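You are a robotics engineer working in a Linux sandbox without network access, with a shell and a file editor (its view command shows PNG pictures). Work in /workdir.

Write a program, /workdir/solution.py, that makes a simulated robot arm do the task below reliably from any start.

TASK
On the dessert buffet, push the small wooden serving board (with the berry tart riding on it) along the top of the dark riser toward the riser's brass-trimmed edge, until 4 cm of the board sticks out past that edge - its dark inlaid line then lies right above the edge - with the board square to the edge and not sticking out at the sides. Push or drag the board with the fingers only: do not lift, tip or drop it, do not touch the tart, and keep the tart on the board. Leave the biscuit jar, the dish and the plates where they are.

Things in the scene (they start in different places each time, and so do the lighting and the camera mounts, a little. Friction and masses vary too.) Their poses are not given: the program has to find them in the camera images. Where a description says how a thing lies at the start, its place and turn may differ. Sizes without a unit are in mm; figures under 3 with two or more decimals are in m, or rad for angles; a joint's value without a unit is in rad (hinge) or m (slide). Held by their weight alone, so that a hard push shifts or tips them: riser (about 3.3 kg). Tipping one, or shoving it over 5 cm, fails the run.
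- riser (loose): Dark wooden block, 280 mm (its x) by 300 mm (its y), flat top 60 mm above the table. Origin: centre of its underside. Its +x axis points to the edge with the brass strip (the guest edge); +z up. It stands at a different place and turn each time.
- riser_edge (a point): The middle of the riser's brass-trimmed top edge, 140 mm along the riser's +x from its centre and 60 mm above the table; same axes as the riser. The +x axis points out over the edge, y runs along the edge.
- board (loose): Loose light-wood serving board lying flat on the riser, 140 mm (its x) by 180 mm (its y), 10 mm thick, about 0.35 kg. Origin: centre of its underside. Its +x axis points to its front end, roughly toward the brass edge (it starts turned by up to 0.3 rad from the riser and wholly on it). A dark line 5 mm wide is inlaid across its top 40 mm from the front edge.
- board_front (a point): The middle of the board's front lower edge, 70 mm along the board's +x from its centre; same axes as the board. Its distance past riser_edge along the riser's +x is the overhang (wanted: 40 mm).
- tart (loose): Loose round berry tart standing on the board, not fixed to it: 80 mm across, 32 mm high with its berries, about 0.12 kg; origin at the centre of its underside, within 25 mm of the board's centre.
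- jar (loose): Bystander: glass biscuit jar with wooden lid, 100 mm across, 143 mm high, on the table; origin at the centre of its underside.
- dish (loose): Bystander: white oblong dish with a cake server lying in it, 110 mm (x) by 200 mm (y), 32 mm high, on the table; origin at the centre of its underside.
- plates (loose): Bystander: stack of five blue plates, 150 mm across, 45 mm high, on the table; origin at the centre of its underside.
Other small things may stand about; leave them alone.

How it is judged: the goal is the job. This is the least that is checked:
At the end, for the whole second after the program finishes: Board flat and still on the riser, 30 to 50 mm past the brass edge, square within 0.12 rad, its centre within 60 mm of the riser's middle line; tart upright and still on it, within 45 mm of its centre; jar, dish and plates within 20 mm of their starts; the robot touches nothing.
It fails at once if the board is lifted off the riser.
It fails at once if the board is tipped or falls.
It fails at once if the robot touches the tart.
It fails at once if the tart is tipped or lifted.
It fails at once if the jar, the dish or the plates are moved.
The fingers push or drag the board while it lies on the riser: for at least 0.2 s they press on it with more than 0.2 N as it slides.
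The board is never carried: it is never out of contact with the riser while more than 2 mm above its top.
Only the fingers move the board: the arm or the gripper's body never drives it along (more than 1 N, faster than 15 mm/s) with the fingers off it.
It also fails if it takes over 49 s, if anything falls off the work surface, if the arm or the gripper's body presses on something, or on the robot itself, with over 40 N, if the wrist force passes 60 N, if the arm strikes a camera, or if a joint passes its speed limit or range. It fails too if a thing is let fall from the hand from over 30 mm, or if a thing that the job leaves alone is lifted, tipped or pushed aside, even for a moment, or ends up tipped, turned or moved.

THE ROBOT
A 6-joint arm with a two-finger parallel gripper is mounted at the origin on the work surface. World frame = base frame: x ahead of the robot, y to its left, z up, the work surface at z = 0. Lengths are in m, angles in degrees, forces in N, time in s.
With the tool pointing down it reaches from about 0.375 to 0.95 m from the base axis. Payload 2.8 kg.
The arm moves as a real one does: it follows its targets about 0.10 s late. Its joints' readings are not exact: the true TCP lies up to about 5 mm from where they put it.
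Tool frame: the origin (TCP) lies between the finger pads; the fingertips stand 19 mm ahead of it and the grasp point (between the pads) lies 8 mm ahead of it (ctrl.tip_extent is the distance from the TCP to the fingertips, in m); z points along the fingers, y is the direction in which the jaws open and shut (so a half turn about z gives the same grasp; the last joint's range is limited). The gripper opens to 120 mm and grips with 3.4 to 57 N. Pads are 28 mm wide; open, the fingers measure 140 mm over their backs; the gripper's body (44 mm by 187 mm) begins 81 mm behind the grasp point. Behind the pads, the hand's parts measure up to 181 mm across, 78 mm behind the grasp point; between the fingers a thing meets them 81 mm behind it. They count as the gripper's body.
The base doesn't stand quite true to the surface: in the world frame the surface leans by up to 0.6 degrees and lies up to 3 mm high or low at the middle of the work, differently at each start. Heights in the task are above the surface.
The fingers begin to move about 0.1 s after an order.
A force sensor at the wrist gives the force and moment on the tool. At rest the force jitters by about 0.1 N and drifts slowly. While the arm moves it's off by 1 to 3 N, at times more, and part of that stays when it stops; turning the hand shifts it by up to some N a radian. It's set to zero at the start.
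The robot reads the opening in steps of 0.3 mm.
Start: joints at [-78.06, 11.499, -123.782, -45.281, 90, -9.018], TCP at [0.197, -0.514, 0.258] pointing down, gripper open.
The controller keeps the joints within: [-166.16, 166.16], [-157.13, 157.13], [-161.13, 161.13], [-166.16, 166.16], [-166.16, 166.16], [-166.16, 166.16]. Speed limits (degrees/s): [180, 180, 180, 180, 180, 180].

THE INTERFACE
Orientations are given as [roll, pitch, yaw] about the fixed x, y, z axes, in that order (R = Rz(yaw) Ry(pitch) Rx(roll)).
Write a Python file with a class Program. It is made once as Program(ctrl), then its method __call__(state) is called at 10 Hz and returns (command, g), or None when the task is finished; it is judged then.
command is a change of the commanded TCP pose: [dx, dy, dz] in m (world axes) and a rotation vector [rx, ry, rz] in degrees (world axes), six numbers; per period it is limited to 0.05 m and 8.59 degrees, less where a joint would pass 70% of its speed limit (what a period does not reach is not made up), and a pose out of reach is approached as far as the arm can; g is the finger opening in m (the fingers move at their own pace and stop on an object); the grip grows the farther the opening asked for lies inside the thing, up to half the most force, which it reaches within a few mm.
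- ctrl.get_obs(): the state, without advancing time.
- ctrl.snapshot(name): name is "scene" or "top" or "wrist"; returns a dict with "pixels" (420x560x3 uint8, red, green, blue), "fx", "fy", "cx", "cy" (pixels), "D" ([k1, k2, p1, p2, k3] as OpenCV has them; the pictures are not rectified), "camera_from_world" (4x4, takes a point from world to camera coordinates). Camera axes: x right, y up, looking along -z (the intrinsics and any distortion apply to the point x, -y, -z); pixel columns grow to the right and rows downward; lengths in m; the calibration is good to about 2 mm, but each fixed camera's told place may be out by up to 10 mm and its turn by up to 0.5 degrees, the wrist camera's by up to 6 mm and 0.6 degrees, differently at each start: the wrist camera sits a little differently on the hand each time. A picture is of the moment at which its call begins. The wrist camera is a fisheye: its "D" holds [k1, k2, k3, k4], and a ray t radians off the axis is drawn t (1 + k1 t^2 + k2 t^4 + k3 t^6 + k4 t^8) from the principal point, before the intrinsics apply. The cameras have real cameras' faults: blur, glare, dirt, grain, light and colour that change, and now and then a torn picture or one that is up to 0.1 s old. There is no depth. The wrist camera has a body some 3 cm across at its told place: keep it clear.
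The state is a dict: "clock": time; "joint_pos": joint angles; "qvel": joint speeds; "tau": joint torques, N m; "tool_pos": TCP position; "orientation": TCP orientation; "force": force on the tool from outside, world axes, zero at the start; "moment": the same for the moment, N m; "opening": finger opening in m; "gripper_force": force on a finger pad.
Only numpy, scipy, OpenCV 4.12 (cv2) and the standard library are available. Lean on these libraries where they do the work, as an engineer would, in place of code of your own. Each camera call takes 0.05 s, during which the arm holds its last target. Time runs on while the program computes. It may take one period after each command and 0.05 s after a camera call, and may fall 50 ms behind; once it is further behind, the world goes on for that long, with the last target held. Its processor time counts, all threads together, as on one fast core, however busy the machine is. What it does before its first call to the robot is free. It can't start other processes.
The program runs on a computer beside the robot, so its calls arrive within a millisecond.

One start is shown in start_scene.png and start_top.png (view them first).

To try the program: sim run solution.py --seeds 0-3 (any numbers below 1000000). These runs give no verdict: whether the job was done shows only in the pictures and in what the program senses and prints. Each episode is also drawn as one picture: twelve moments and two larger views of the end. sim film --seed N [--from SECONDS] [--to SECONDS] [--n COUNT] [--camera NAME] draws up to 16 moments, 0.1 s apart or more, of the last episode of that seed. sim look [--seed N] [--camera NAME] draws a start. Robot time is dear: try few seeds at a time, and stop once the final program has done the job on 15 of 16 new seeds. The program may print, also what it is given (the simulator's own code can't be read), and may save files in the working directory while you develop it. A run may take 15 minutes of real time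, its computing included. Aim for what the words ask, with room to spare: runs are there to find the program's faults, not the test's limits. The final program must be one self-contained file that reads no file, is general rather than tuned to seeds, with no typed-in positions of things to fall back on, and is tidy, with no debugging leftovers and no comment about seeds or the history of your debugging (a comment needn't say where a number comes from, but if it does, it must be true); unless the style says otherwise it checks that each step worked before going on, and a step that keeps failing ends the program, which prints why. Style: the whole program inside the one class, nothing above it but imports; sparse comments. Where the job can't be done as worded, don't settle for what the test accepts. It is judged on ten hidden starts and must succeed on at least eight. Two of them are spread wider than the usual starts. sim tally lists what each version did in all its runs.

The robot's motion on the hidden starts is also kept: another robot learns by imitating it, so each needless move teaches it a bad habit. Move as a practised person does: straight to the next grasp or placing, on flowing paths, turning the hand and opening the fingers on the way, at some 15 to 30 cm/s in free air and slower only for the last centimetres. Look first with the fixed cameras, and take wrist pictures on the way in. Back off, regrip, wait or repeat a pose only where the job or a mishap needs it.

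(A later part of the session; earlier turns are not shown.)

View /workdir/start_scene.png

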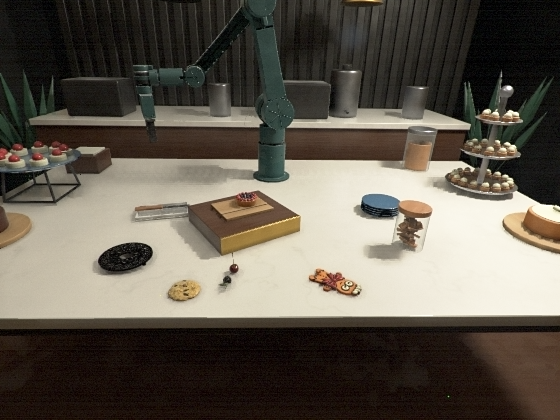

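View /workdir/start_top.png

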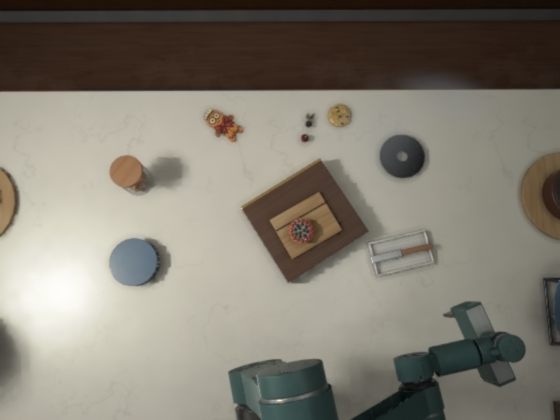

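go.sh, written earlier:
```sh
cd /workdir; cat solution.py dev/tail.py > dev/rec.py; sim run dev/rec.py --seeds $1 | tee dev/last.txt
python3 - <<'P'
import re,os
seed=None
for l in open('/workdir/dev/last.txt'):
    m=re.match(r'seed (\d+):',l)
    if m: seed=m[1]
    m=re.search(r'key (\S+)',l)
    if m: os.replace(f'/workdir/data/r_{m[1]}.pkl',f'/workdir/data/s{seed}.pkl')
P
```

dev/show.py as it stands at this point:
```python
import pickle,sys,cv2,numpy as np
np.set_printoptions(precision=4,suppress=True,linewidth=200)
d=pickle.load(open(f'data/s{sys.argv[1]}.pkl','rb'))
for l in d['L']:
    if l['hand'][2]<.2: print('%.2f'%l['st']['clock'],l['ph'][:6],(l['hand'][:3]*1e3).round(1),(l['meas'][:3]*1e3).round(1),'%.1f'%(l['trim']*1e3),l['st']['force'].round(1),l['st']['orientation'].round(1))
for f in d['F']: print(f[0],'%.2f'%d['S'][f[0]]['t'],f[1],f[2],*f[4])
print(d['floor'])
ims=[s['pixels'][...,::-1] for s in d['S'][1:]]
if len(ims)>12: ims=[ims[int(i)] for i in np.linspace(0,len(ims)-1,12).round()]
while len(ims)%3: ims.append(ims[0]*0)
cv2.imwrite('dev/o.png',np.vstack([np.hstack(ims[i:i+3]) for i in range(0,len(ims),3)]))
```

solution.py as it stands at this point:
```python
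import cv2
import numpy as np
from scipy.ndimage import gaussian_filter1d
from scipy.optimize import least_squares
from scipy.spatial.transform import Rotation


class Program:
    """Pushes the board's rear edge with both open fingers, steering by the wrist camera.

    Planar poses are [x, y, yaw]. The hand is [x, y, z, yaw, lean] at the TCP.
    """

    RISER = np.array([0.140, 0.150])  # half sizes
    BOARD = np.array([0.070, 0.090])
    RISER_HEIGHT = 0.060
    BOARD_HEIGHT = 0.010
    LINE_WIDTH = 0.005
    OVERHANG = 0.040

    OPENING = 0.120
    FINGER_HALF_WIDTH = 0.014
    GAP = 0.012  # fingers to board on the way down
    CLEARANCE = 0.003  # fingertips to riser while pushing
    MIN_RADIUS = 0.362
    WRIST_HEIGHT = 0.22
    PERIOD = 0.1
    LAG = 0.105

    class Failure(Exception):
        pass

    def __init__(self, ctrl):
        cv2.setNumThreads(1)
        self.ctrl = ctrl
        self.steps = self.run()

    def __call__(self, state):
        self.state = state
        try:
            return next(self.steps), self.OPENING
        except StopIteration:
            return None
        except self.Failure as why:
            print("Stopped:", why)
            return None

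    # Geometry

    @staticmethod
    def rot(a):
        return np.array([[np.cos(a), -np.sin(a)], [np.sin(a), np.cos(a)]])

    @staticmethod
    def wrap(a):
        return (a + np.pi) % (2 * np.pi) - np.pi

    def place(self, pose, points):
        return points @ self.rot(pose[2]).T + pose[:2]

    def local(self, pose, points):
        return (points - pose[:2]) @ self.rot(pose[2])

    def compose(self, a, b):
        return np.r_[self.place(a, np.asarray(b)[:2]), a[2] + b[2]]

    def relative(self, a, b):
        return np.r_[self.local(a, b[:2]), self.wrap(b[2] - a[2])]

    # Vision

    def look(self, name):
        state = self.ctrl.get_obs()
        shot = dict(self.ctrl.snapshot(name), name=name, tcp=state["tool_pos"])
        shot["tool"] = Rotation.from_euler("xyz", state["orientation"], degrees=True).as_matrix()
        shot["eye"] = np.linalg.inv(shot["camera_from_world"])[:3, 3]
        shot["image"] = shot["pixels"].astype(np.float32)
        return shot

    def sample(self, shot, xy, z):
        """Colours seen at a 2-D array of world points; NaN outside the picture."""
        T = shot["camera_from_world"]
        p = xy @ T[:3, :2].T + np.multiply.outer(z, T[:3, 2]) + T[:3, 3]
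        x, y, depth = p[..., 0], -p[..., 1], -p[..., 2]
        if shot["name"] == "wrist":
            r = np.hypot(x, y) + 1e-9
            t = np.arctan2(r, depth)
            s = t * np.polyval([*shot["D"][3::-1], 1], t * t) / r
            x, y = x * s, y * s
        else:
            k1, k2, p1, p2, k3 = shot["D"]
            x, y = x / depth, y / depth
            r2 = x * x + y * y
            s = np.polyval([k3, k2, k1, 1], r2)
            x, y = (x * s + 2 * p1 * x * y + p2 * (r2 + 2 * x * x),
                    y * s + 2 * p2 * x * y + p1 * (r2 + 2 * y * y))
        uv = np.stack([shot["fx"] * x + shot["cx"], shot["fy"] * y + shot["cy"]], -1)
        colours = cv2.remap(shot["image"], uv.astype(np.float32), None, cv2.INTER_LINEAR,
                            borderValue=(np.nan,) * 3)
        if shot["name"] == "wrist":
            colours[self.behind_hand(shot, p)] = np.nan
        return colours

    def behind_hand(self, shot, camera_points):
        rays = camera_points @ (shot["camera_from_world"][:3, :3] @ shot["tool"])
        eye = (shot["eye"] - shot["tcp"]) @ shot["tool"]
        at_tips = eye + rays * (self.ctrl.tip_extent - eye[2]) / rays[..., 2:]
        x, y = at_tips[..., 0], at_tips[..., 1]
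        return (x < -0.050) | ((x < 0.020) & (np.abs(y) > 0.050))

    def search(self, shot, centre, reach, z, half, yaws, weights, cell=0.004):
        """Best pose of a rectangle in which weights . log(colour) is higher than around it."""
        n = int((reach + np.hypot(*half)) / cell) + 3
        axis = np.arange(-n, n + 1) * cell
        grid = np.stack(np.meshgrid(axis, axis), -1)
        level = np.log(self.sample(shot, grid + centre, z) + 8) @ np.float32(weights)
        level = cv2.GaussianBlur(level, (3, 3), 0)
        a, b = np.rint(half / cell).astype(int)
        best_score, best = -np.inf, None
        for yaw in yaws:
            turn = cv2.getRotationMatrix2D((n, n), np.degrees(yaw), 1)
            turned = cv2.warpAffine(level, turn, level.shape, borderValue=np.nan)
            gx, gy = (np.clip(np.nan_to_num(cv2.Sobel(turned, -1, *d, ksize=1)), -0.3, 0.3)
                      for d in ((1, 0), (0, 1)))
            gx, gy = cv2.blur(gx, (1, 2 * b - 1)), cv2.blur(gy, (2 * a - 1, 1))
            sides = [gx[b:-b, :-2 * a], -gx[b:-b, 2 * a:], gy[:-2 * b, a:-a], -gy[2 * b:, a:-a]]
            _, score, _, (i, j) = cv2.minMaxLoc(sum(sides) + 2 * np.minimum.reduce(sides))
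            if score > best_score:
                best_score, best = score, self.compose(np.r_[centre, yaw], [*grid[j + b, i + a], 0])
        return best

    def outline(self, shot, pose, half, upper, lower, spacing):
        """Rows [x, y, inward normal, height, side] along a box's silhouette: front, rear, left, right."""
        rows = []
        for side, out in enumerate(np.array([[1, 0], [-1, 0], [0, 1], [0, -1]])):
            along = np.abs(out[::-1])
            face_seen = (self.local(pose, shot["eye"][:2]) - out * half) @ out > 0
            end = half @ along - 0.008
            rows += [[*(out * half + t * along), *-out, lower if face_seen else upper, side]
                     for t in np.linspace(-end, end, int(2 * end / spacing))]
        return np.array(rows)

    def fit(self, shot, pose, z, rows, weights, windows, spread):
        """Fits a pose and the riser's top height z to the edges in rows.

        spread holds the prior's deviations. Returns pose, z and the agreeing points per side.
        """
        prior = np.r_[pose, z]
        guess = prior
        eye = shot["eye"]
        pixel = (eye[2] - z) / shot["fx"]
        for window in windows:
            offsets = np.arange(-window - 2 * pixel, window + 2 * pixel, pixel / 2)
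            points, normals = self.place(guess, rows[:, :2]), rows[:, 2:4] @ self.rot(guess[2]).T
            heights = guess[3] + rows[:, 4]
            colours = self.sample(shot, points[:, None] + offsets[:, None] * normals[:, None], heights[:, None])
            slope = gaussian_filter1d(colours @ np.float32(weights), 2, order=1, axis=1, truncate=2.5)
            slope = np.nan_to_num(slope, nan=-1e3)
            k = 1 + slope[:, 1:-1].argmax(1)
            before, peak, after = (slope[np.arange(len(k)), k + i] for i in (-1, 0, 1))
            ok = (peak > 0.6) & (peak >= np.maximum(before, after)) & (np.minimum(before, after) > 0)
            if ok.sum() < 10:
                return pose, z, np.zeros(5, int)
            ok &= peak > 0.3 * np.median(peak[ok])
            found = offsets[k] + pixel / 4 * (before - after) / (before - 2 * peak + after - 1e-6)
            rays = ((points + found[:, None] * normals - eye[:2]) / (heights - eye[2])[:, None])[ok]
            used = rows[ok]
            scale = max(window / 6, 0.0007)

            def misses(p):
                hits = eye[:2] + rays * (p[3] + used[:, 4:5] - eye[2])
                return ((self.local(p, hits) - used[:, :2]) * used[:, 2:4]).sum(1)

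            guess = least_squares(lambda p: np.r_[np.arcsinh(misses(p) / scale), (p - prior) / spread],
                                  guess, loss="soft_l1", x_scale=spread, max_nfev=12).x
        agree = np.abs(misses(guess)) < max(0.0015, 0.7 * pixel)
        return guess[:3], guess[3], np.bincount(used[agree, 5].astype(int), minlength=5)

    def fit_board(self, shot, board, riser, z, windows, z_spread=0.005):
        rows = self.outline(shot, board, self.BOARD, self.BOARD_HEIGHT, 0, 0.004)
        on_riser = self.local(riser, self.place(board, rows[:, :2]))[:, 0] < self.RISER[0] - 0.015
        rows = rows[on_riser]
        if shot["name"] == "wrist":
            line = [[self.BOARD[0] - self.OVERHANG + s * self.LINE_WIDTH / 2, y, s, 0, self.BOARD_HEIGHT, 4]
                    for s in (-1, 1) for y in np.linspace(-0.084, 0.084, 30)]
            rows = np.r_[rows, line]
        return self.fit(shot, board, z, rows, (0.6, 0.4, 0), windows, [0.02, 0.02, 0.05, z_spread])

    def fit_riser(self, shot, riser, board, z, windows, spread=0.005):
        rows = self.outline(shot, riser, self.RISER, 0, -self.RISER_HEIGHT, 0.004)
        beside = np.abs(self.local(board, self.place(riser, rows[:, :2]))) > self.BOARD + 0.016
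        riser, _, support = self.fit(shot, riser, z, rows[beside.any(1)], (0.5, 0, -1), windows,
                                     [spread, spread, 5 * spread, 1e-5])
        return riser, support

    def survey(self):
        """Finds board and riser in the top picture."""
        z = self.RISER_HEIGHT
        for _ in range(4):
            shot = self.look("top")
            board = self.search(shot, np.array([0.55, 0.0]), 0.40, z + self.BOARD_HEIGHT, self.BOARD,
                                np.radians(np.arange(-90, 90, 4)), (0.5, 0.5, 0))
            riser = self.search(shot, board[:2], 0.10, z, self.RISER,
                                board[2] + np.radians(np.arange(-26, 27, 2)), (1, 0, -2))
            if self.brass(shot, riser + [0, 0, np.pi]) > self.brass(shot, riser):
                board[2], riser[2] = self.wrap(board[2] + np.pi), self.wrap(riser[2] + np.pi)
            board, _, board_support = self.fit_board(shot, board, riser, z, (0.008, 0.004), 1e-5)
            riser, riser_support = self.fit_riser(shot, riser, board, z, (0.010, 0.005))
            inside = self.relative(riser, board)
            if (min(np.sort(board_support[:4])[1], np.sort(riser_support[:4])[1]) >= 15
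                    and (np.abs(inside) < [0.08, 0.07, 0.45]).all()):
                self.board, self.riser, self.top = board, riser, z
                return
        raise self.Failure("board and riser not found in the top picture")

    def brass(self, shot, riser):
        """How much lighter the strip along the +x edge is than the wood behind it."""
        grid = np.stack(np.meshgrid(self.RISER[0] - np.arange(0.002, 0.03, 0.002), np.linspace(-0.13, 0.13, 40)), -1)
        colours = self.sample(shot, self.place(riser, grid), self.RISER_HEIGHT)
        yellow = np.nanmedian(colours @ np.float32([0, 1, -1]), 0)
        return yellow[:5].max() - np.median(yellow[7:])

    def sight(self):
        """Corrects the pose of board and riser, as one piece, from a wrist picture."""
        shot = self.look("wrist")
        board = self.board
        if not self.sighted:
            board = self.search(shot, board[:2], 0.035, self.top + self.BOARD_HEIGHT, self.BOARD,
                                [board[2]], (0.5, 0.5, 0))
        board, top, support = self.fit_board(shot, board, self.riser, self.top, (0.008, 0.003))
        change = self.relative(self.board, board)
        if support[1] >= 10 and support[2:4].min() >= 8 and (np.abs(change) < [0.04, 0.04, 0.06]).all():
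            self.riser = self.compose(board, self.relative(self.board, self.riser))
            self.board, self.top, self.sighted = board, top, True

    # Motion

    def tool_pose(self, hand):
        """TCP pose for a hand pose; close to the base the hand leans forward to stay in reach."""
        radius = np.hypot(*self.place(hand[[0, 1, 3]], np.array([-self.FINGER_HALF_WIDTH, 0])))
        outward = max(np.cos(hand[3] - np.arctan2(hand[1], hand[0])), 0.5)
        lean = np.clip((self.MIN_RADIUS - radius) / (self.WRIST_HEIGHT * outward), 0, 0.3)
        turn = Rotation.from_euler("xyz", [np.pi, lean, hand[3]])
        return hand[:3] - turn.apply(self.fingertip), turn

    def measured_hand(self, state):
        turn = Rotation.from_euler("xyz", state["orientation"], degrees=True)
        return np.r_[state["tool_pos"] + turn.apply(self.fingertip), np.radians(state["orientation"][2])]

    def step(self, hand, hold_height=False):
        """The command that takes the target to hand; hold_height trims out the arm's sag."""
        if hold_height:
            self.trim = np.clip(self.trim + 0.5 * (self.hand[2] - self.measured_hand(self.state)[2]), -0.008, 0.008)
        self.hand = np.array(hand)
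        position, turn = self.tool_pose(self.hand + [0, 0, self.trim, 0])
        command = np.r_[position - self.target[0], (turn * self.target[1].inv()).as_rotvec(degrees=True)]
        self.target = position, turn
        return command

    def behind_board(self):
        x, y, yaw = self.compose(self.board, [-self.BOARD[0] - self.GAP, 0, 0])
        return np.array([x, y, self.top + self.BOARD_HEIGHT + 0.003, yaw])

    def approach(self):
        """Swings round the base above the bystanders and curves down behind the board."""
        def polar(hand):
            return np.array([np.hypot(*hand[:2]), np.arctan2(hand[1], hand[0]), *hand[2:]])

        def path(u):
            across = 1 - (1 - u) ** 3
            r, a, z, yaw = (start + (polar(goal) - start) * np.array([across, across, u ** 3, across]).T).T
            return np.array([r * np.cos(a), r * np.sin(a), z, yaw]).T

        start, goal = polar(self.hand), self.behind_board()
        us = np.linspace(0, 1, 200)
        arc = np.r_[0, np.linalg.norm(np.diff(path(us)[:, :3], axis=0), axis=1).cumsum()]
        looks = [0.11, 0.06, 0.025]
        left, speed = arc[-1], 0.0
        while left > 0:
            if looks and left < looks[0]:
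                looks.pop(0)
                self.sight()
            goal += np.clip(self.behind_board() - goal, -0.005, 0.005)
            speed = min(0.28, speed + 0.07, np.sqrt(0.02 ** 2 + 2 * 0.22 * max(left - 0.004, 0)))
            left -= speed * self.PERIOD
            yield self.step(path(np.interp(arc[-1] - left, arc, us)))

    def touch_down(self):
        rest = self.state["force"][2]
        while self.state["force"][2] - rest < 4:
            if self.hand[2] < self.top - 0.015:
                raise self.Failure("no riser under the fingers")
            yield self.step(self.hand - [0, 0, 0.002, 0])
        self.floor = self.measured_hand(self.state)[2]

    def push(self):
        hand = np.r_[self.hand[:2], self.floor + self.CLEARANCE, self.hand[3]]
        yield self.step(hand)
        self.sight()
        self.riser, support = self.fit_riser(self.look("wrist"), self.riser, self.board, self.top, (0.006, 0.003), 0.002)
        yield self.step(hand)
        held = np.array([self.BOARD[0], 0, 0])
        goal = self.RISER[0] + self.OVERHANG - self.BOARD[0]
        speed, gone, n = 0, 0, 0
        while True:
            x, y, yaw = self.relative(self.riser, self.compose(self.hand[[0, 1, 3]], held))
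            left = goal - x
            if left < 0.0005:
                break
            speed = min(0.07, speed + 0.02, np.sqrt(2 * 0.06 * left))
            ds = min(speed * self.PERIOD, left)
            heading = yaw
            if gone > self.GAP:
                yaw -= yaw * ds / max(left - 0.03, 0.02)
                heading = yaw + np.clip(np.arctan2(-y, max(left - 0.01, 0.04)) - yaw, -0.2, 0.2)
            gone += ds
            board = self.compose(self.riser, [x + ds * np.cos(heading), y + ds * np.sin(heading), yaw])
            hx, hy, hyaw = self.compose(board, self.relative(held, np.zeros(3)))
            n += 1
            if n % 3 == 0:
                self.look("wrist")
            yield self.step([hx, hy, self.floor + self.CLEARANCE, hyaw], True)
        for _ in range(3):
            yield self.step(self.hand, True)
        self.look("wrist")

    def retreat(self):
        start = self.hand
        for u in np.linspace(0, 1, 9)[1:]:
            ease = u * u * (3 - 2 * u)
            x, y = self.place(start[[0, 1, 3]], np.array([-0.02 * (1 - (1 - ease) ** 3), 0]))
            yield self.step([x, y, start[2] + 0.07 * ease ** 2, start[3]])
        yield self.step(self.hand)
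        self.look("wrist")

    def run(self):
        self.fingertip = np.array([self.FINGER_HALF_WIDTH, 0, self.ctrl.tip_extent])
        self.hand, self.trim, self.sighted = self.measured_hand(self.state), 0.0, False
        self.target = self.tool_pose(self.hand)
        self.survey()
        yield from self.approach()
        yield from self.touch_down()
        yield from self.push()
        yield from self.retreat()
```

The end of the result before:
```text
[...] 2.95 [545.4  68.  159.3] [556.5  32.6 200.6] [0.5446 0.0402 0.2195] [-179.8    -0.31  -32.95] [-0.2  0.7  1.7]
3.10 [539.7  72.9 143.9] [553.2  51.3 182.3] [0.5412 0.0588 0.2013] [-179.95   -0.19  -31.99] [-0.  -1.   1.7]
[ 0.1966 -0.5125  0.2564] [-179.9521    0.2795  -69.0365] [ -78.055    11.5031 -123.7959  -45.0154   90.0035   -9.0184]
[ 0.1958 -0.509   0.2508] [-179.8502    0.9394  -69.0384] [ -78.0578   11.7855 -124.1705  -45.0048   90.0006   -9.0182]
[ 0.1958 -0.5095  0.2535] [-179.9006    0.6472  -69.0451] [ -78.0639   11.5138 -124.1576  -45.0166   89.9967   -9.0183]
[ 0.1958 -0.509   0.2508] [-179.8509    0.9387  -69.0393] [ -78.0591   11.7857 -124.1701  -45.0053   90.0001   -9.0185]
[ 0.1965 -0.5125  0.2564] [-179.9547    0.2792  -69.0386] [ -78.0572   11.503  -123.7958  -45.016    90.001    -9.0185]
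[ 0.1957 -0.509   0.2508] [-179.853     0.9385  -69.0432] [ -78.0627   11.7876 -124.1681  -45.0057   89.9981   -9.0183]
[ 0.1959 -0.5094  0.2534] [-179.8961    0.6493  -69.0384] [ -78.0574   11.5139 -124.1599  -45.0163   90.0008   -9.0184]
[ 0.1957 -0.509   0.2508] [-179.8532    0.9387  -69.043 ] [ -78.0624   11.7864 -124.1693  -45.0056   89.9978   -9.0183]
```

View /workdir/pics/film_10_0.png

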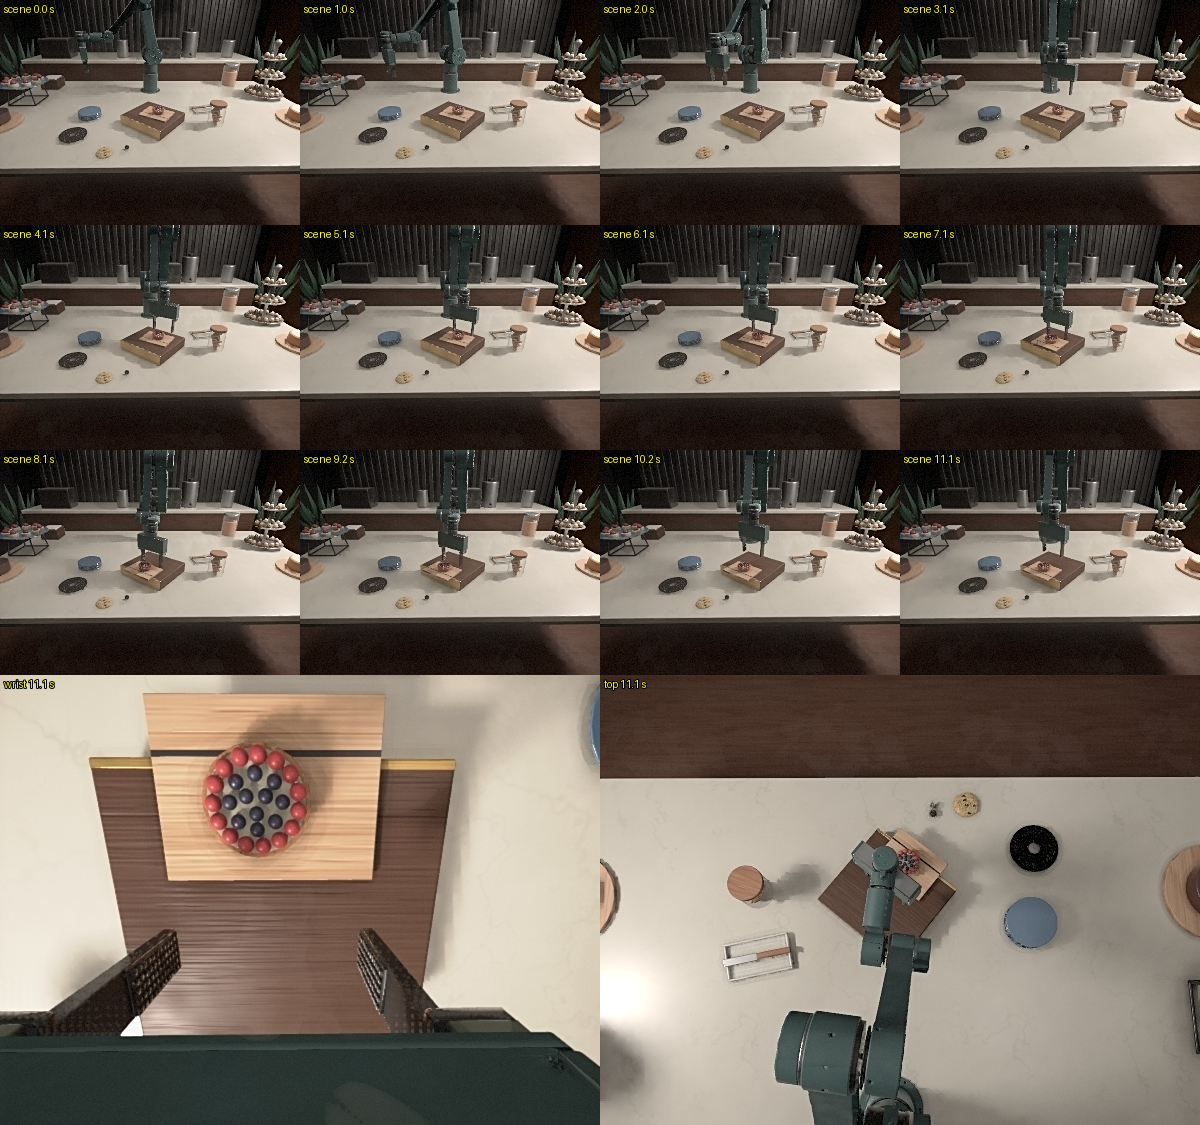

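```bash
cd /workdir; python3 - <<'E'
s=open('solution.py').read()
s=s[:s.index('    def sight(self):')]
s=s.replace('''    Planar poses are [x, y, yaw]. The hand is [x, y, z, yaw, lean] at the TCP.
''','''    Planar poses are [x, y, yaw]. A hand pose is [x, y, yaw, z], taken midway between the
    fingertips' leading edges. self.top is the height of the riser's top as the camera sees it.
''').replace('LAG = 0.105','LAG = 0.1').replace('''    class Failure(Exception):
        pass
''','''    class Failure(Exception):
        """Ends the program."""

    class Mishap(Exception):
        """Ends one attempt."""
''').replace('''        self.ctrl = ctrl
''','''        self.ctrl = ctrl
        self.fingertip = np.array([self.FINGER_HALF_WIDTH, 0, ctrl.tip_extent])
''').replace('''name=name, tcp=state["tool_pos"])''','''name=name, tcp=state["tool_pos"], hand=self.measured_hand(state))''')
s+='''    def find_board(self, shot, expected, reach):
        """Board pose and top height in a wrist picture, or None if it isn't clearly seen."""
        board = self.search(shot, expected[:2], reach, self.top + self.BOARD_HEIGHT, self.BOARD,
                            [expected[2]], (0.5, 0.5, 0))
        board, top, support = self.fit_board(shot, board, self.riser, self.top, (0.008, 0.003))
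        near = (np.abs(self.relative(expected, board)) < [reach + 0.005, reach + 0.005, 0.15]).all()
        if near and max(support[1], support[4] // 2) >= 10 and support[2:4].min() >= 8:
            return board, top
        return None

    def sight(self, reach):
        """Corrects the pose of board and riser, as one piece; returns the picture if it served."""
        shot = self.look("wrist")
        found = self.find_board(shot, self.board, reach)
        if not found:
            return None
        self.riser = self.compose(found[0], self.relative(self.board, self.riser))
        self.board, self.top = found
        return shot

    def correct_riser(self, shot):
        """Refines the riser's pose; tells whether its brass edge was in view."""
        riser, support = self.fit_riser(shot, self.riser, self.board, self.top, (0.007, 0.003), 0.002)
        if support[:2].max() >= 8 and support[2:4].max() >= 8:
            self.riser = riser
            return support[0] >= 8
        return False

    def errors(self, board):
        """Distance still to go, offset from the middle line and turn, in the riser's frame."""
        x, y, yaw = self.relative(self.riser, board)
        return self.RISER[0] + self.OVERHANG - self.BOARD[0] - x, y, yaw

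    # Motion

    def measured_hand(self, state):
        tip = state["tool_pos"] + Rotation.from_euler("xyz", state["orientation"], degrees=True).apply(self.fingertip)
        return np.r_[tip[:2], np.radians(state["orientation"][2]), tip[2]]

    def tool_pose(self, hand):
        """TCP pose for a hand pose; close to the base the hand leans forward to stay in reach."""
        radius = np.hypot(*self.place(hand, np.array([-self.FINGER_HALF_WIDTH, 0])))
        outward = max(np.cos(hand[2] - np.arctan2(hand[1], hand[0])), 0.5)
        lean = np.clip((self.MIN_RADIUS - radius) / (self.WRIST_HEIGHT * outward), 0, 0.3)
        turn = Rotation.from_euler("xyz", [np.pi, lean, hand[2]])
        return hand[[0, 1, 3]] - turn.apply(self.fingertip), turn

    def step(self, hand, gain=0.3):
        """The command that leads to a hand pose, with sag and joint friction trimmed out."""
        times, poses = zip(*self.trail)
        due = [np.interp(self.state["clock"] - self.LAG, times, axis) for axis in np.transpose(poses)]
        error = (due - self.measured_hand(self.state)) * [1, 1, 0, 1]
        self.trim = np.clip(self.trim + gain * error, -0.015, 0.015)
        now = self.ctrl.get_obs()["clock"]
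        self.trail = self.trail[-6:] + [(now, self.hand), (now + self.PERIOD - 1e-3, np.array(hand))]
        self.hand = np.array(hand)
        position, turn = self.tool_pose(self.hand)
        position += self.trim[[0, 1, 3]]
        command = np.r_[position - self.target[0], (turn * self.target[1].inv()).as_rotvec(degrees=True)]
        self.target = position, turn
        self.forces.append(self.state["force"])
        return command

    def force_change(self):
        return self.state["force"] - np.median(self.forces[-9:], 0)

    def approach(self):
        """Swings round the base above the bystanders and curves down behind the board."""
        def behind_board():
            return np.r_[self.compose(self.board, [-self.BOARD[0] - self.GAP, 0, 0]), self.top + 0.009]

        def polar(hand):
            return np.array([np.hypot(*hand[:2]), np.arctan2(hand[1], hand[0]), *hand[2:]])

        def path(u):
            across = 1 - (1 - u) ** 3
            r, a, yaw, z = (start + (polar(goal) - start) * np.array([across, across, across, u ** 3]).T).T
            return np.array([r * np.cos(a), r * np.sin(a), yaw, z]).T

        start, goal = polar(self.hand), behind_board()
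        us = np.linspace(0, 1, 200)
        arc = np.r_[0, np.linalg.norm(np.diff(path(us)[:, [0, 1, 3]], axis=0), axis=1).cumsum()]
        left, speed, sightings, misses = arc[-1], 0.0, 0, 0
        while left > 0:
            if sightings < 2 and left < (0.13, 0.06)[sightings]:
                seen = self.sight(0.035) is not None
                sightings, misses = sightings + seen, misses + (not seen)
            if misses > 12:
                raise self.Failure("the wrist camera cannot find the board")
            goal += np.clip(behind_board() - goal, -0.005, 0.005)
            speed = min(0.28, speed + 0.07, np.sqrt(0.02 ** 2 + 0.45 * max(left - 0.004, 0)))
            if not sightings and left < 0.07:
                speed = 0.0
            left -= speed * self.PERIOD
            yield self.step(path(np.interp(arc[-1] - left, arc, us)))

    def touch_down(self):
        """Feels for the riser's top and returns its height in the arm's own readings."""
        while self.force_change()[2] < 4:
            if self.hand[3] < self.top - 0.011:
                return self.top + 0.001  # the fingers hang behind the riser: trust the camera
            yield self.step(self.hand - [0, 0, 0, 0.0015], gain=0)
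        return self.measured_hand(self.state)[3]

    def push(self, floor):
        """Slides the board to its mark, squaring and centring it on the way."""
        height = floor + self.CLEARANCE
        free_force = np.median(self.forces[-9:], 0)
        yield self.step(np.r_[self.hand[:3], height], gain=0)
        shot = self.sight(0.012)
        if shot:
            self.correct_riser(shot)
        held = np.array([self.BOARD[0], 0, 0])  # the board in the hand's frame, once the fingers meet it
        contact = self.errors(self.board)[0]
        next_look, level, speed, misses = contact - 0.012, None, 0.0, 0
        while True:
            left = self.errors(self.compose(self.hand, held))[0]
            if left < max(next_look, 0.0003):
                shot = self.look("wrist")
                found = self.find_board(shot, self.compose(shot["hand"], held), 0.016)
                misses = 0 if found else misses + 1
                if found:
                    self.board, self.top = found
                    held = self.relative(shot["hand"], self.board)
                    if (np.abs(held - [self.BOARD[0], 0, 0]) > [0.009, 0.018, 0.07]).any():
                        raise self.Mishap("the board does not follow the fingers")
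                    level = self.top if level is None else level
                    height += np.clip(self.top - level, -0.001, 0.001)
                    level = self.top
                    if left < 0.016:
                        self.correct_riser(shot)
                    next_look = max(left - 0.035, 0.012) if left > 0.016 else 0
                elif misses > 3:
                    raise self.Mishap("lost sight of the board")
            left, y, yaw = self.errors(self.compose(self.hand, held))
            if left < 0.0003:
                break
            force = self.state["force"] - free_force
            if speed > 0.03 and np.hypot(*force[:2]) > 14:
                raise self.Mishap("the push is blocked")
            if speed > 0.03 and force[2] > 7:
                height += 0.001
            speed = min(0.08, speed + 0.02, np.sqrt(0.14 * left))
            ds = min(speed * self.PERIOD, left)
            heading = yaw
            if left < contact:
                yaw -= yaw * ds / max(left - 0.03, 0.02)
                heading = yaw + np.clip(np.arctan2(-y, max(left - 0.01, 0.04)) - yaw, -0.2, 0.2)
            board = self.compose(self.hand, held)
            board = np.r_[board[:2] + self.rot(self.riser[2] + heading)[:, 0] * ds, self.riser[2] + yaw]
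            yield self.step(np.r_[self.compose(board, self.relative(held, np.zeros(3))), height], gain=0.4)
        self.board = self.compose(self.hand, held)
        yield self.step(self.hand)

    def retreat(self, back):
        start = self.hand
        for u in np.linspace(0, 1, 8)[1:]:
            ease = u * u * (3 - 2 * u)
            yield self.step(np.r_[self.compose(start, [-back * ease * (2 - ease), 0, 0]), start[3] + 0.05 * ease])
        yield self.step(self.hand)

    def inspect(self):
        """Measures the board against the brass edge and returns the errors."""
        for _ in range(5):
            shot = self.look("wrist")
            found = self.find_board(shot, self.board, 0.030)
            if found:
                self.board, self.top = found
                self.correct_riser(shot)
                return self.errors(self.board)
        raise self.Failure("the wrist camera cannot find the board")

    def run(self):
        self.hand = self.measured_hand(self.state)
        self.target = self.tool_pose(self.hand)
        self.trail = [(self.state["clock"], self.hand)]
        self.trim, self.forces = np.zeros(4), []
        self.survey()
        for _ in range(3):
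            yield from self.approach()
            try:
                floor = yield from self.touch_down()
                yield from self.push(floor)
            except self.Mishap as mishap:
                print("Mishap:", mishap)
            yield from self.retreat(0.015)
            left, y, yaw = self.inspect()
            report = f"overhang {1000 * (self.OVERHANG - left):.1f} mm, off centre {1000 * y:.1f} mm, turn {yaw:.3f} rad"
            if left < -0.008:
                raise self.Failure("the board is too far out: " + report)
            if left < 0.005 and abs(y) < 0.05 and abs(yaw) < 0.06:
                print("Done:", report)
                return
        raise self.Failure("the board is still not in place: " + report)
'''
open('solution.py','w').write(s)
E
sed -i "s/if l\['hand'\]\[2\]<.2/if l['hand'][3]<.2/; s/\[:3\]\*1e3/[[0,1,3]]*1e3/g; s/'%.1f'%(l\['trim'\]\*1e3)/(l['trim'][[0,1,3]]*1e3).round(1)/" dev/show.py
bash dev/go.sh 1-3; python3 dev/show.py 1
```

View /workdir/dev/o.png

```text
seed 1: ran (12.03 s, 0.08 s of it while the program computed)
  peaks (forces smoothed over 0.04 s; joint_speed as a share of its limit): {'wrist_N': 39.73, 'joint_speed': 0.27}
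  printed:
    Mishap: the push is blocked
    Done: overhang 40.1 mm, off centre -0.9 mm, turn 0.003 rad
    key 0.541_-0.018
seed 2: ran (9.1 s, 0.05 s of it while the program computed)
  peaks (forces smoothed over 0.04 s; joint_speed as a share of its limit): {'wrist_N': 16.51, 'joint_speed': 0.4}
  printed:
    Done: overhang 39.5 mm, off centre 0.9 mm, turn -0.003 rad
    key 0.460_-0.104
seed 3: ran (12.92 s, 0.12 s of it while the program computed)
  peaks (forces smoothed over 0.04 s; joint_speed as a share of its limit): {'wrist_N': 36.0, 'joint_speed': 0.29}
  printed:
    Mishap: the push is blocked
    Done: overhang 40.0 mm, off centre -0.9 mm, turn -0.010 rad
    key 0.576_0.053
seed 1 drawn, picture: /workdir/pics/film_13_1.png
seed 2 drawn, picture: /workdir/pics/film_13_2.png
seed 3 drawn, picture: /workdir/pics/film_13_3.png
3 run
2.03 approa [ 453.  -105.8  191.6] [ 450.  -153.6  218.8] [-1.6  2.5 -5.2] [-0.1  2.4  0.8] [179.7  -0.3  18.6]
2.13 approa [457.9 -97.9 173.5] [ 453.7 -128.7  210.6] [-2.1  3.1 -6.4] [-1.2  4.2  0.7] [179.4  -0.5  23.8]
2.28 approa [460.5 -96.1 153.7] [ 454.5 -106.4  192.2] [-2.6  3.3 -6.6] [0.7 2.6 2.7] [179.6  -0.3  28.5]
2.38 approa [460.5 -93.5 135.4] [ 459.8 -100.7  176.3] [-3.2  4.1 -7.4] [0.7 3.1 1.2] [179.4  -0.5  30.9]
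2.48 approa [460.5 -92.5 119.3] [461.2 -97.8 155.3] [-3.4  4.6 -7.9] [ 1.3  1.7 -0.5] [179.5  -0.3  32.2]
2.58 approa [459.7 -93.1 104. ] [460.9 -94.9 135.8] [-3.5  5.  -8. ] [ 0.4  3.  -0.4] [179.6  -0.3  32.8]
2.73 approa [459.7 -92.9  92.6] [460.6 -93.  117.2] [-3.5  5.1 -7.4] [-0.2  2.2  2.3] [179.6  -0.3  33.1]
2.83 approa [459.7 -92.9  83.6] [460.8 -93.4 104.6] [-3.8  5.2 -7.5] [ 0.3  1.9 -0.1] [179.6  -0.3  33.1]
2.93 approa [459.7 -92.9  77.2] [460.4 -93.3  93. ] [-4.   5.3 -7.7] [-0.2  1.6  0.7] [179.6  -0.2  33.1]
3.03 approa [459.7 -92.9  73.7] [460.2 -93.3  84. ] [-4.1  5.4 -7.8] [ 0.5  1.3 -0.2] [179.6  -0.2  33. ]
3.13 approa [459.7 -92.9  71.7] [460.  -93.3  77.3] [-4.2  5.5 -7.8] [-0.2  1.5  0.4] [179.6  -0.2  33. ]
3.23 approa [459.7 -92.9  71.3] [458.3 -92.5  72.2] [-3.8  5.4 -7.4] [ 0.4  2.  -0.8] [179.8  -0.1  32.9]
3.33 touch_ [459.7 -92.9  69.8] [457.5 -92.1  69.4] [-3.8  5.4 -7.4] [-0.2  1.7 -0.4] [179.9  -0.1  32.9]
3.43 touch_ [459.7 -92.9  68.3] [457.7 -92.1  68.9] [-3.8  5.4 -7.4] [0.2 1.8 0.8] [179.9  -0.1  32.9]
3.53 touch_ [459.7 -92.9  66.8] [457.2 -91.9  67.2] [-3.8  5.4 -7.4] [-0.6  1.9  0.1] [179.9  -0.   32.8]
3.63 touch_ [459.7 -92.9  65.3] [456.9 -91.8  65.2] [-3.8  5.4 -7.4] [ 0.5  1.8 -0.3] [180.   -0.   32.8]
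3.73 touch_ [459.7 -92.9  63.8] [456.6 -91.7  63.5] [-3.8  5.4 -7.4] [ 0.3  1.9 -0. ] [-180.     0.    32.8]
3.83 push [459.7 -92.9  65.7] [456.6 -91.7  62.7] [-3.8  5.4 -7.4] [-8.1  4.5 18. ] [179.9  -0.   32.8]
3.93 push [461.4 -91.8  65.7] [457.1 -91.8  62.8] [-2.8  5.  -7. ] [-11.3   3.   27.9] [179.8  -0.1  33. ]
4.08 push [464.8 -89.6  65.7] [457.2 -91.8  62.8] [-1.7  4.5 -5.8] [-11.4   2.3  29.2] [179.8  -0.1  33. ]
4.18 retrea [463.4 -90.5  68.5] [457.3 -91.6  62.8] [-0.5  4.5 -4.9] [-16.5  -2.2  39.4] [179.7   0.1  33.1]
4.28 retrea [460.3 -92.5  75.6] [460.1 -89.9  62.7] [ 0.9  4.5 -4. ] [-0.8  1.1  5.2] [180.    0.2  32.7]
4.38 retrea [456.8 -94.8  85.4] [459.3 -88.5  64.4] [ 2.1  3.9 -2.8] [-0.2  2.9 -0.7] [-179.6    0.3   32.8]
4.48 retrea [454.1 -96.5  96. ] [461.2 -89.7  74.4] [ 1.9  3.1 -2.4] [0.4 2.6 0.5] [-179.8    0.1   33. ]
4.58 retrea [452.7 -97.5 105.8] [461.9 -93.2  86.9] [ 0.3  2.6 -2.9] [1.2 0.8 1.3] [179.8  -0.1  33. ]
4.68 retrea [452.2 -97.7 112.9] [459.2 -95.6  98. ] [-1.2  2.3 -3.5] [ 0.7  0.8 -0.1] [179.8  -0.1  33. ]
4.78 retrea [452.2 -97.8 115.7] [456.5 -97.  107.4] [-2.3  2.2 -3.9] [0.1 1.2 0.4] [179.7  -0.1  33. ]
4.88 retrea [452.2 -97.8 115.7] [454.5 -97.7 113.7] [-3.   2.2 -4.2] [0.3 1.6 0.9] [179.7  -0.1  33.1]
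4.98 approa [458.2 -94.4 115.1] [452.3 -98.4 115.8] [-3.   2.4 -4.2] [-0.2  1.4  0.8] [179.8  -0.1  33. ]
5.18 approa [462.6 -91.8 103.2] [450.3 -99.  115. ] [-2.5  2.7 -4. ] [0.6 2.  0.8] [-179.9    0.1   32.9]
5.33 approa [463.  -91.6  92. ] [455.2 -97.4 114.6] [-1.6  3.6 -3.9] [-0.2  0.9  2.4] [179.9  -0.   32.5]
5.43 approa [463.1 -91.6  83.3] [458.3 -94.6 103.2] [-0.2  4.5 -3.9] [ 0.7  1.9 -0.7] [-179.8    0.1   32.5]
5.53 approa [463.1 -91.6  77.3] [459.2 -93.   91.5] [ 0.9  4.9 -3.7] [0.5 1.7 0.2] [-179.6    0.3   32.5]
5.63 approa [463.1 -91.6  74.2] [460.3 -92.2  82.6] [ 1.7  5.1 -3.5] [ 0.4  2.4 -0.2] [-179.6    0.3   32.5]
5.73 approa [463.1 -91.6  72.2] [462.6 -91.9  77.4] [ 1.9  5.1 -3.5] [-0.1  2.2 -0.2] [-179.7    0.2   32.5]
5.83 approa [463.1 -91.6  72.1] [464.5 -91.5  74.8] [ 1.4  5.1 -3.7] [0.3 1.6 0.2] [-179.9    0.1   32.5]
5.93 touch_ [463.1 -91.6  70.6] [465.1 -91.2  73.1] [ 1.4  5.1 -3.7] [ 0.1  1.8 -0.1] [-179.9    0.1   32.6]
6.03 touch_ [463.1 -91.6  69.1] [465.6 -91.2  72.8] [ 1.4  5.1 -3.7] [0.2 1.3 0.9] [180.    0.   32.6]
6.13 touch_ [463.1 -91.6  67.6] [465.4 -91.   71.3] [ 1.4  5.1 -3.7] [0.3 2.  0.1] [180.    0.   32.6]
6.23 touch_ [463.1 -91.6  66.1] [465.2 -90.9  69.6] [ 1.4  5.1 -3.7] [-0.1  2.1  0.3] [-180.     0.    32.6]
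6.33 touch_ [463.1 -91.6  64.6] [465.1 -90.6  67.9] [ 1.4  5.1 -3.7] [-0.1  1.9 -0.1] [-180.     0.    32.6]
6.43 touch_ [463.1 -91.6  63.1] [465.5 -90.7  66.5] [ 1.4  5.1 -3.7] [0.4 2.  0.4] [-180.    -0.    32.6]
6.53 touch_ [463.1 -91.6  61.6] [465.6 -90.8  65. ] [ 1.4  5.1 -3.7] [0.2 1.8 0.2] [-180.    -0.    32.6]
6.63 touch_ [463.1 -91.6  60.1] [465.6 -90.8  63.5] [ 1.4  5.1 -3.7] [0.3 1.6 0.4] [-180.    -0.    32.6]
6.73 push [463.1 -91.6  65.7] [465.7 -90.8  62.7] [ 1.4  5.1 -3.7] [-7.7  4.3 15.8] [179.9  -0.   32.6]
6.83 push [464.8 -90.5  65.7] [466.1 -90.9  62.7] [ 0.2  4.8 -4.7] [-8.3  2.7 20.4] [179.8  -0.1  32.7]
6.98 push [468.1 -88.4  65.7] [466.5 -91.   64.5] [-1.1  4.6 -4.2] [0.5 1.4 0.6] [179.9  -0.1  32.6]
7.08 push [473.2 -85.1  65.7] [465.7 -89.5  63.5] [-1.5  4.2 -3.4] [-0.2  1.6  0.4] [-179.9    0.    32.6]
7.18 push [479.9 -80.8  65.7] [467.9 -87.5  64.1] [-1.4  3.8 -2.8] [-0.9  1.8 -0.4] [-179.9    0.1   32.6]
7.28 push [486.4 -76.2  65.7] [473.3 -84.7  65.7] [-1.4  3.7 -2.8] [-0.1  0.4 -0.1] [-180.     0.    32.6]
7.38 push [492.9 -71.5  65.7] [479.5 -80.9  66.3] [-1.3  3.7 -3.1] [-1.6  0.8 -1. ] [-180.     0.1   32.7]
7.53 push [499.3 -66.8  65.7] [487.3 -76.5  67.5] [-1.6  3.9 -3.8] [-3.  -0.5  2. ] [179.9   0.1  32.9]
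7.63 push [505.8 -62.1  65.7] [493.5 -71.9  68.3] [-1.9  4.  -4.8] [-1.8  1.  -1.2] [179.9  -0.1  33.2]
7.73 push [512.3 -57.5  65.7] [501.1 -67.6  69.2] [-2.6  4.3 -6.3] [-1.4  0.6  2.4] [179.6  -0.2  33.4]
7.83 push [518.8 -52.8  65.7] [507.2 -62.9  67.6] [-3.1  4.6 -7.1] [-1.8  1.   2.9] [179.7  -0.2  33.6]
7.93 push [525.2 -48.1  65.4] [512.1 -57.4  65. ] [-3.   4.6 -6.8] [-1.5 -0.2  2.4] [179.8  -0.1  33.9]
8.08 push [531.6 -43.4  65.4] [517.7 -51.8  63. ] [-2.6  4.2 -5.7] [-3.3 -0.5  3.1] [180.    0.   34.2]
8.18 push [538.1 -38.6  65.4] [523.5 -47.1  62.7] [-1.9  3.8 -4.7] [-1.   1.1 -0. ] [-179.9    0.    34.4]
8.28 push [544.5 -33.9  65.4] [530.  -42.5  63.2] [-1.3  3.5 -3.8] [-1.8  1.6 -0.6] [-179.9    0.1   34.7]
8.38 push [551.  -29.2  65.4] [537.5 -38.3  64.6] [-1.   3.4 -3.5] [-1.2  0.9  0.1] [-179.9   -0.    34.9]
8.48 push [557.2 -24.5  65.2] [544.8 -33.9  65.6] [-1.1  3.3 -3.6] [-0.5  1.5 -1.4] [-179.9   -0.    35.2]
8.63 push [562.9 -20.2  65.2] [552.2 -29.3  66.2] [-1.6  3.4 -4. ] [-2.8  0.3  2.6] [180.   -0.   35.4]
8.73 push [568.  -16.4  65.2] [557.8 -25.1  66.1] [-1.8  3.6 -4.3] [-0.7  0.6  1.4] [180.   -0.1  35.6]
8.83 push [572.5 -13.   65.2] [563.1 -20.9  65.7] [-1.9  3.9 -4.5] [-0.8  0.1  2. ] [180.   -0.1  35.6]
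8.93 push [576.4 -10.1  65.2] [567.7 -16.7  65.1] [-1.8  4.  -4.5] [-1.8  0.8  1.2] [-180.    -0.    35.7]
9.03 push [579.7  -7.6  65.2] [571.9 -13.   64.8] [-1.5  4.  -4.3] [-1.3  0.3  1.5] [-180.    -0.    35.8]
9.13 push [582.6  -5.4  65. ] [575.9 -10.   64.8] [-1.3  4.  -4.2] [-1.5  0.9  1.9] [-180.    -0.    35.8]
9.28 push [584.9  -3.6  65. ] [579.4  -7.3  64.8] [-1.2  3.8 -4. ] [-2.1  0.7  2.3] [-179.9    0.    35.8]
9.38 push [586.6  -2.3  65. ] [582.2  -5.4  64.8] [-1.   3.8 -3.9] [-1.6  0.8  0.5] [-179.9    0.    35.8]
9.48 push [587.4  -1.7  65. ] [584.5  -3.7  64.8] [-0.8  3.9 -3.8] [-0.8  1.2 -0.5] [-179.9    0.    35.7]
9.58 push [587.4  -1.7  65. ] [586.2  -2.4  64.8] [-0.7  3.9 -3.8] [-0.7  1.6 -0.3] [-179.9    0.    35.7]
9.73 retrea [586.   -2.7  67.7] [587.3  -1.7  65.1] [-0.7  3.9 -3.8] [-0.8  1.4 -0.5] [-179.9   -0.    35.7]
9.83 retrea [583.   -4.9  74.9] [587.3  -1.8  65. ] [-0.7  3.9 -3.8] [-0.3  1.6  0.2] [-179.9    0.    35.7]
9.93 retrea [579.7  -7.3  84.7] [586.2  -1.6  65.8] [-0.7  3.6 -3.2] [-0.2  1.8 -1.9] [-179.7    0.1   35.7]
10.03 retrea [577.1  -9.1  95.3] [585.4  -2.5  75.3] [-1.4  2.9 -3.4] [0.9 1.9 0. ] [-180.    -0.1   35.9]
10.13 retrea [575.7 -10.1 105.1] [581.2  -5.8  86.2] [-1.9  2.5 -3.8] [0.6 1.5 0.4] [180.   -0.   35.9]
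10.23 retrea [575.2 -10.5 112.2] [578.5  -8.6  97.3] [-2.3  2.3 -4.4] [0.2 1.4 1.7] [179.9  -0.1  35.8]
10.33 retrea [575.2 -10.5 115. ] [576.4 -10.5 106.6] [-2.5  2.4 -4.9] [0.7 0.9 0.5] [179.9  -0.1  35.8]
10.43 retrea [575.2 -10.5 115. ] [575.2 -11.5 112.8] [-2.5  2.7 -5.1] [0.1 1.7 1.4] [179.9  -0.1  35.8]
10.53 - [575.2 -10.5 115. ] [574.4 -11.8 114.7] [-2.5  2.7 -5.1] [0.2 1.7 0.3] [179.9  -0.1  35.8]
0 0.05 B [ 0.5225 -0.0379  0.5934] [ 0.5218 -0.0381  0.5738] 0.05999981132304098 [40 40 31 31  0]
0 0.05 R [ 0.5395 -0.0205  0.6283] [ 0.5408 -0.018   0.6259] 0.05999916273771459 [47 62 66 66  0]
1 2.18 B [ 0.5261 -0.0448  0.5738] [ 0.5291 -0.047   0.5803] 0.06427159373753703 [ 9 40 30 24 40]
2 2.63 B [ 0.5313 -0.0503  0.5803] [ 0.5287 -0.0485  0.5728] 0.062321567274598734 [ 0 40 29 28 43]
3 3.98 B [ 0.5354 -0.0441  0.5728] [ 0.5291 -0.0484  0.5744] 0.06327581599271544 [ 0 40 24 22 13]
3 3.98 R [ 0.548  -0.0283  0.6265] [ 0.5484 -0.0293  0.6327] 0.06327583819513667 [ 0 24  0 30  0]
4 5.03 B [ 0.5346 -0.0496  0.5744] [ 0.5321 -0.0474  0.5691] 0.06306657809762442 [ 0 40 24 23 28]
4 5.03 R [ 0.5484 -0.0293  0.6327] [ 0.5517 -0.0286  0.623 ] 0.06306764526624635 [ 0 32 41 36  0]
5 5.08 B [ 0.5321 -0.0474  0.5691] [ 0.5321 -0.0475  0.5688] 0.06298542519510271 [ 0 40 24 23 25]
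6 5.23 B [ 0.5321 -0.0475  0.5688] [ 0.5322 -0.0474  0.569 ] 0.0631177213582191 [ 0 40 24 22 23]
7 6.88 B [ 0.5322 -0.0474  0.569 ] [ 0.5323 -0.0472  0.5695] 0.0632716895235775 [ 0 23 25 23 29]
7 6.88 R [ 0.5519 -0.0284  0.6234] [ 0.5518 -0.0282  0.6282] 0.06327168598458865 [ 0 24  0 30  0]
8 7.43 B [ 0.535  -0.0453  0.5699] [ 0.5359 -0.0444  0.5729] 0.06323858894388813 [ 0 23 27 25 41]
9 7.98 B [ 0.5677 -0.0197  0.5945] [ 0.568  -0.0203  0.5941] 0.06294144397574197 [ 0 22 27 25 42]
10 8.53 B [0.5999 0.0045 0.6166] [0.6001 0.0044 0.6169] 0.06277165552176972 [ 0 22 27 25 42]
11 9.18 B [0.6307 0.0289 0.6274] [0.6308 0.0289 0.6275] 0.06255853105248976 [ 0 22 21 21 42]
11 9.18 R [ 0.5518 -0.0282  0.6282] [ 0.5526 -0.0266  0.6248] 0.06255853162731737 [16  0  0 25  0]
12 9.63 B [0.6022 0.0083 0.6267] [0.6004 0.0074 0.6143] 0.0624268088972712 [ 0 15 18 17 14]
13 10.58 B [0.6423 0.0371 0.6263] [0.6424 0.0369 0.6269] 0.06229901964843612 [ 0 40 19 19 42]
13 10.58 R [ 0.5526 -0.0266  0.6248] [ 0.5525 -0.0267  0.6244] 0.06230032415416024 [18  0 29 29  0]
None
```

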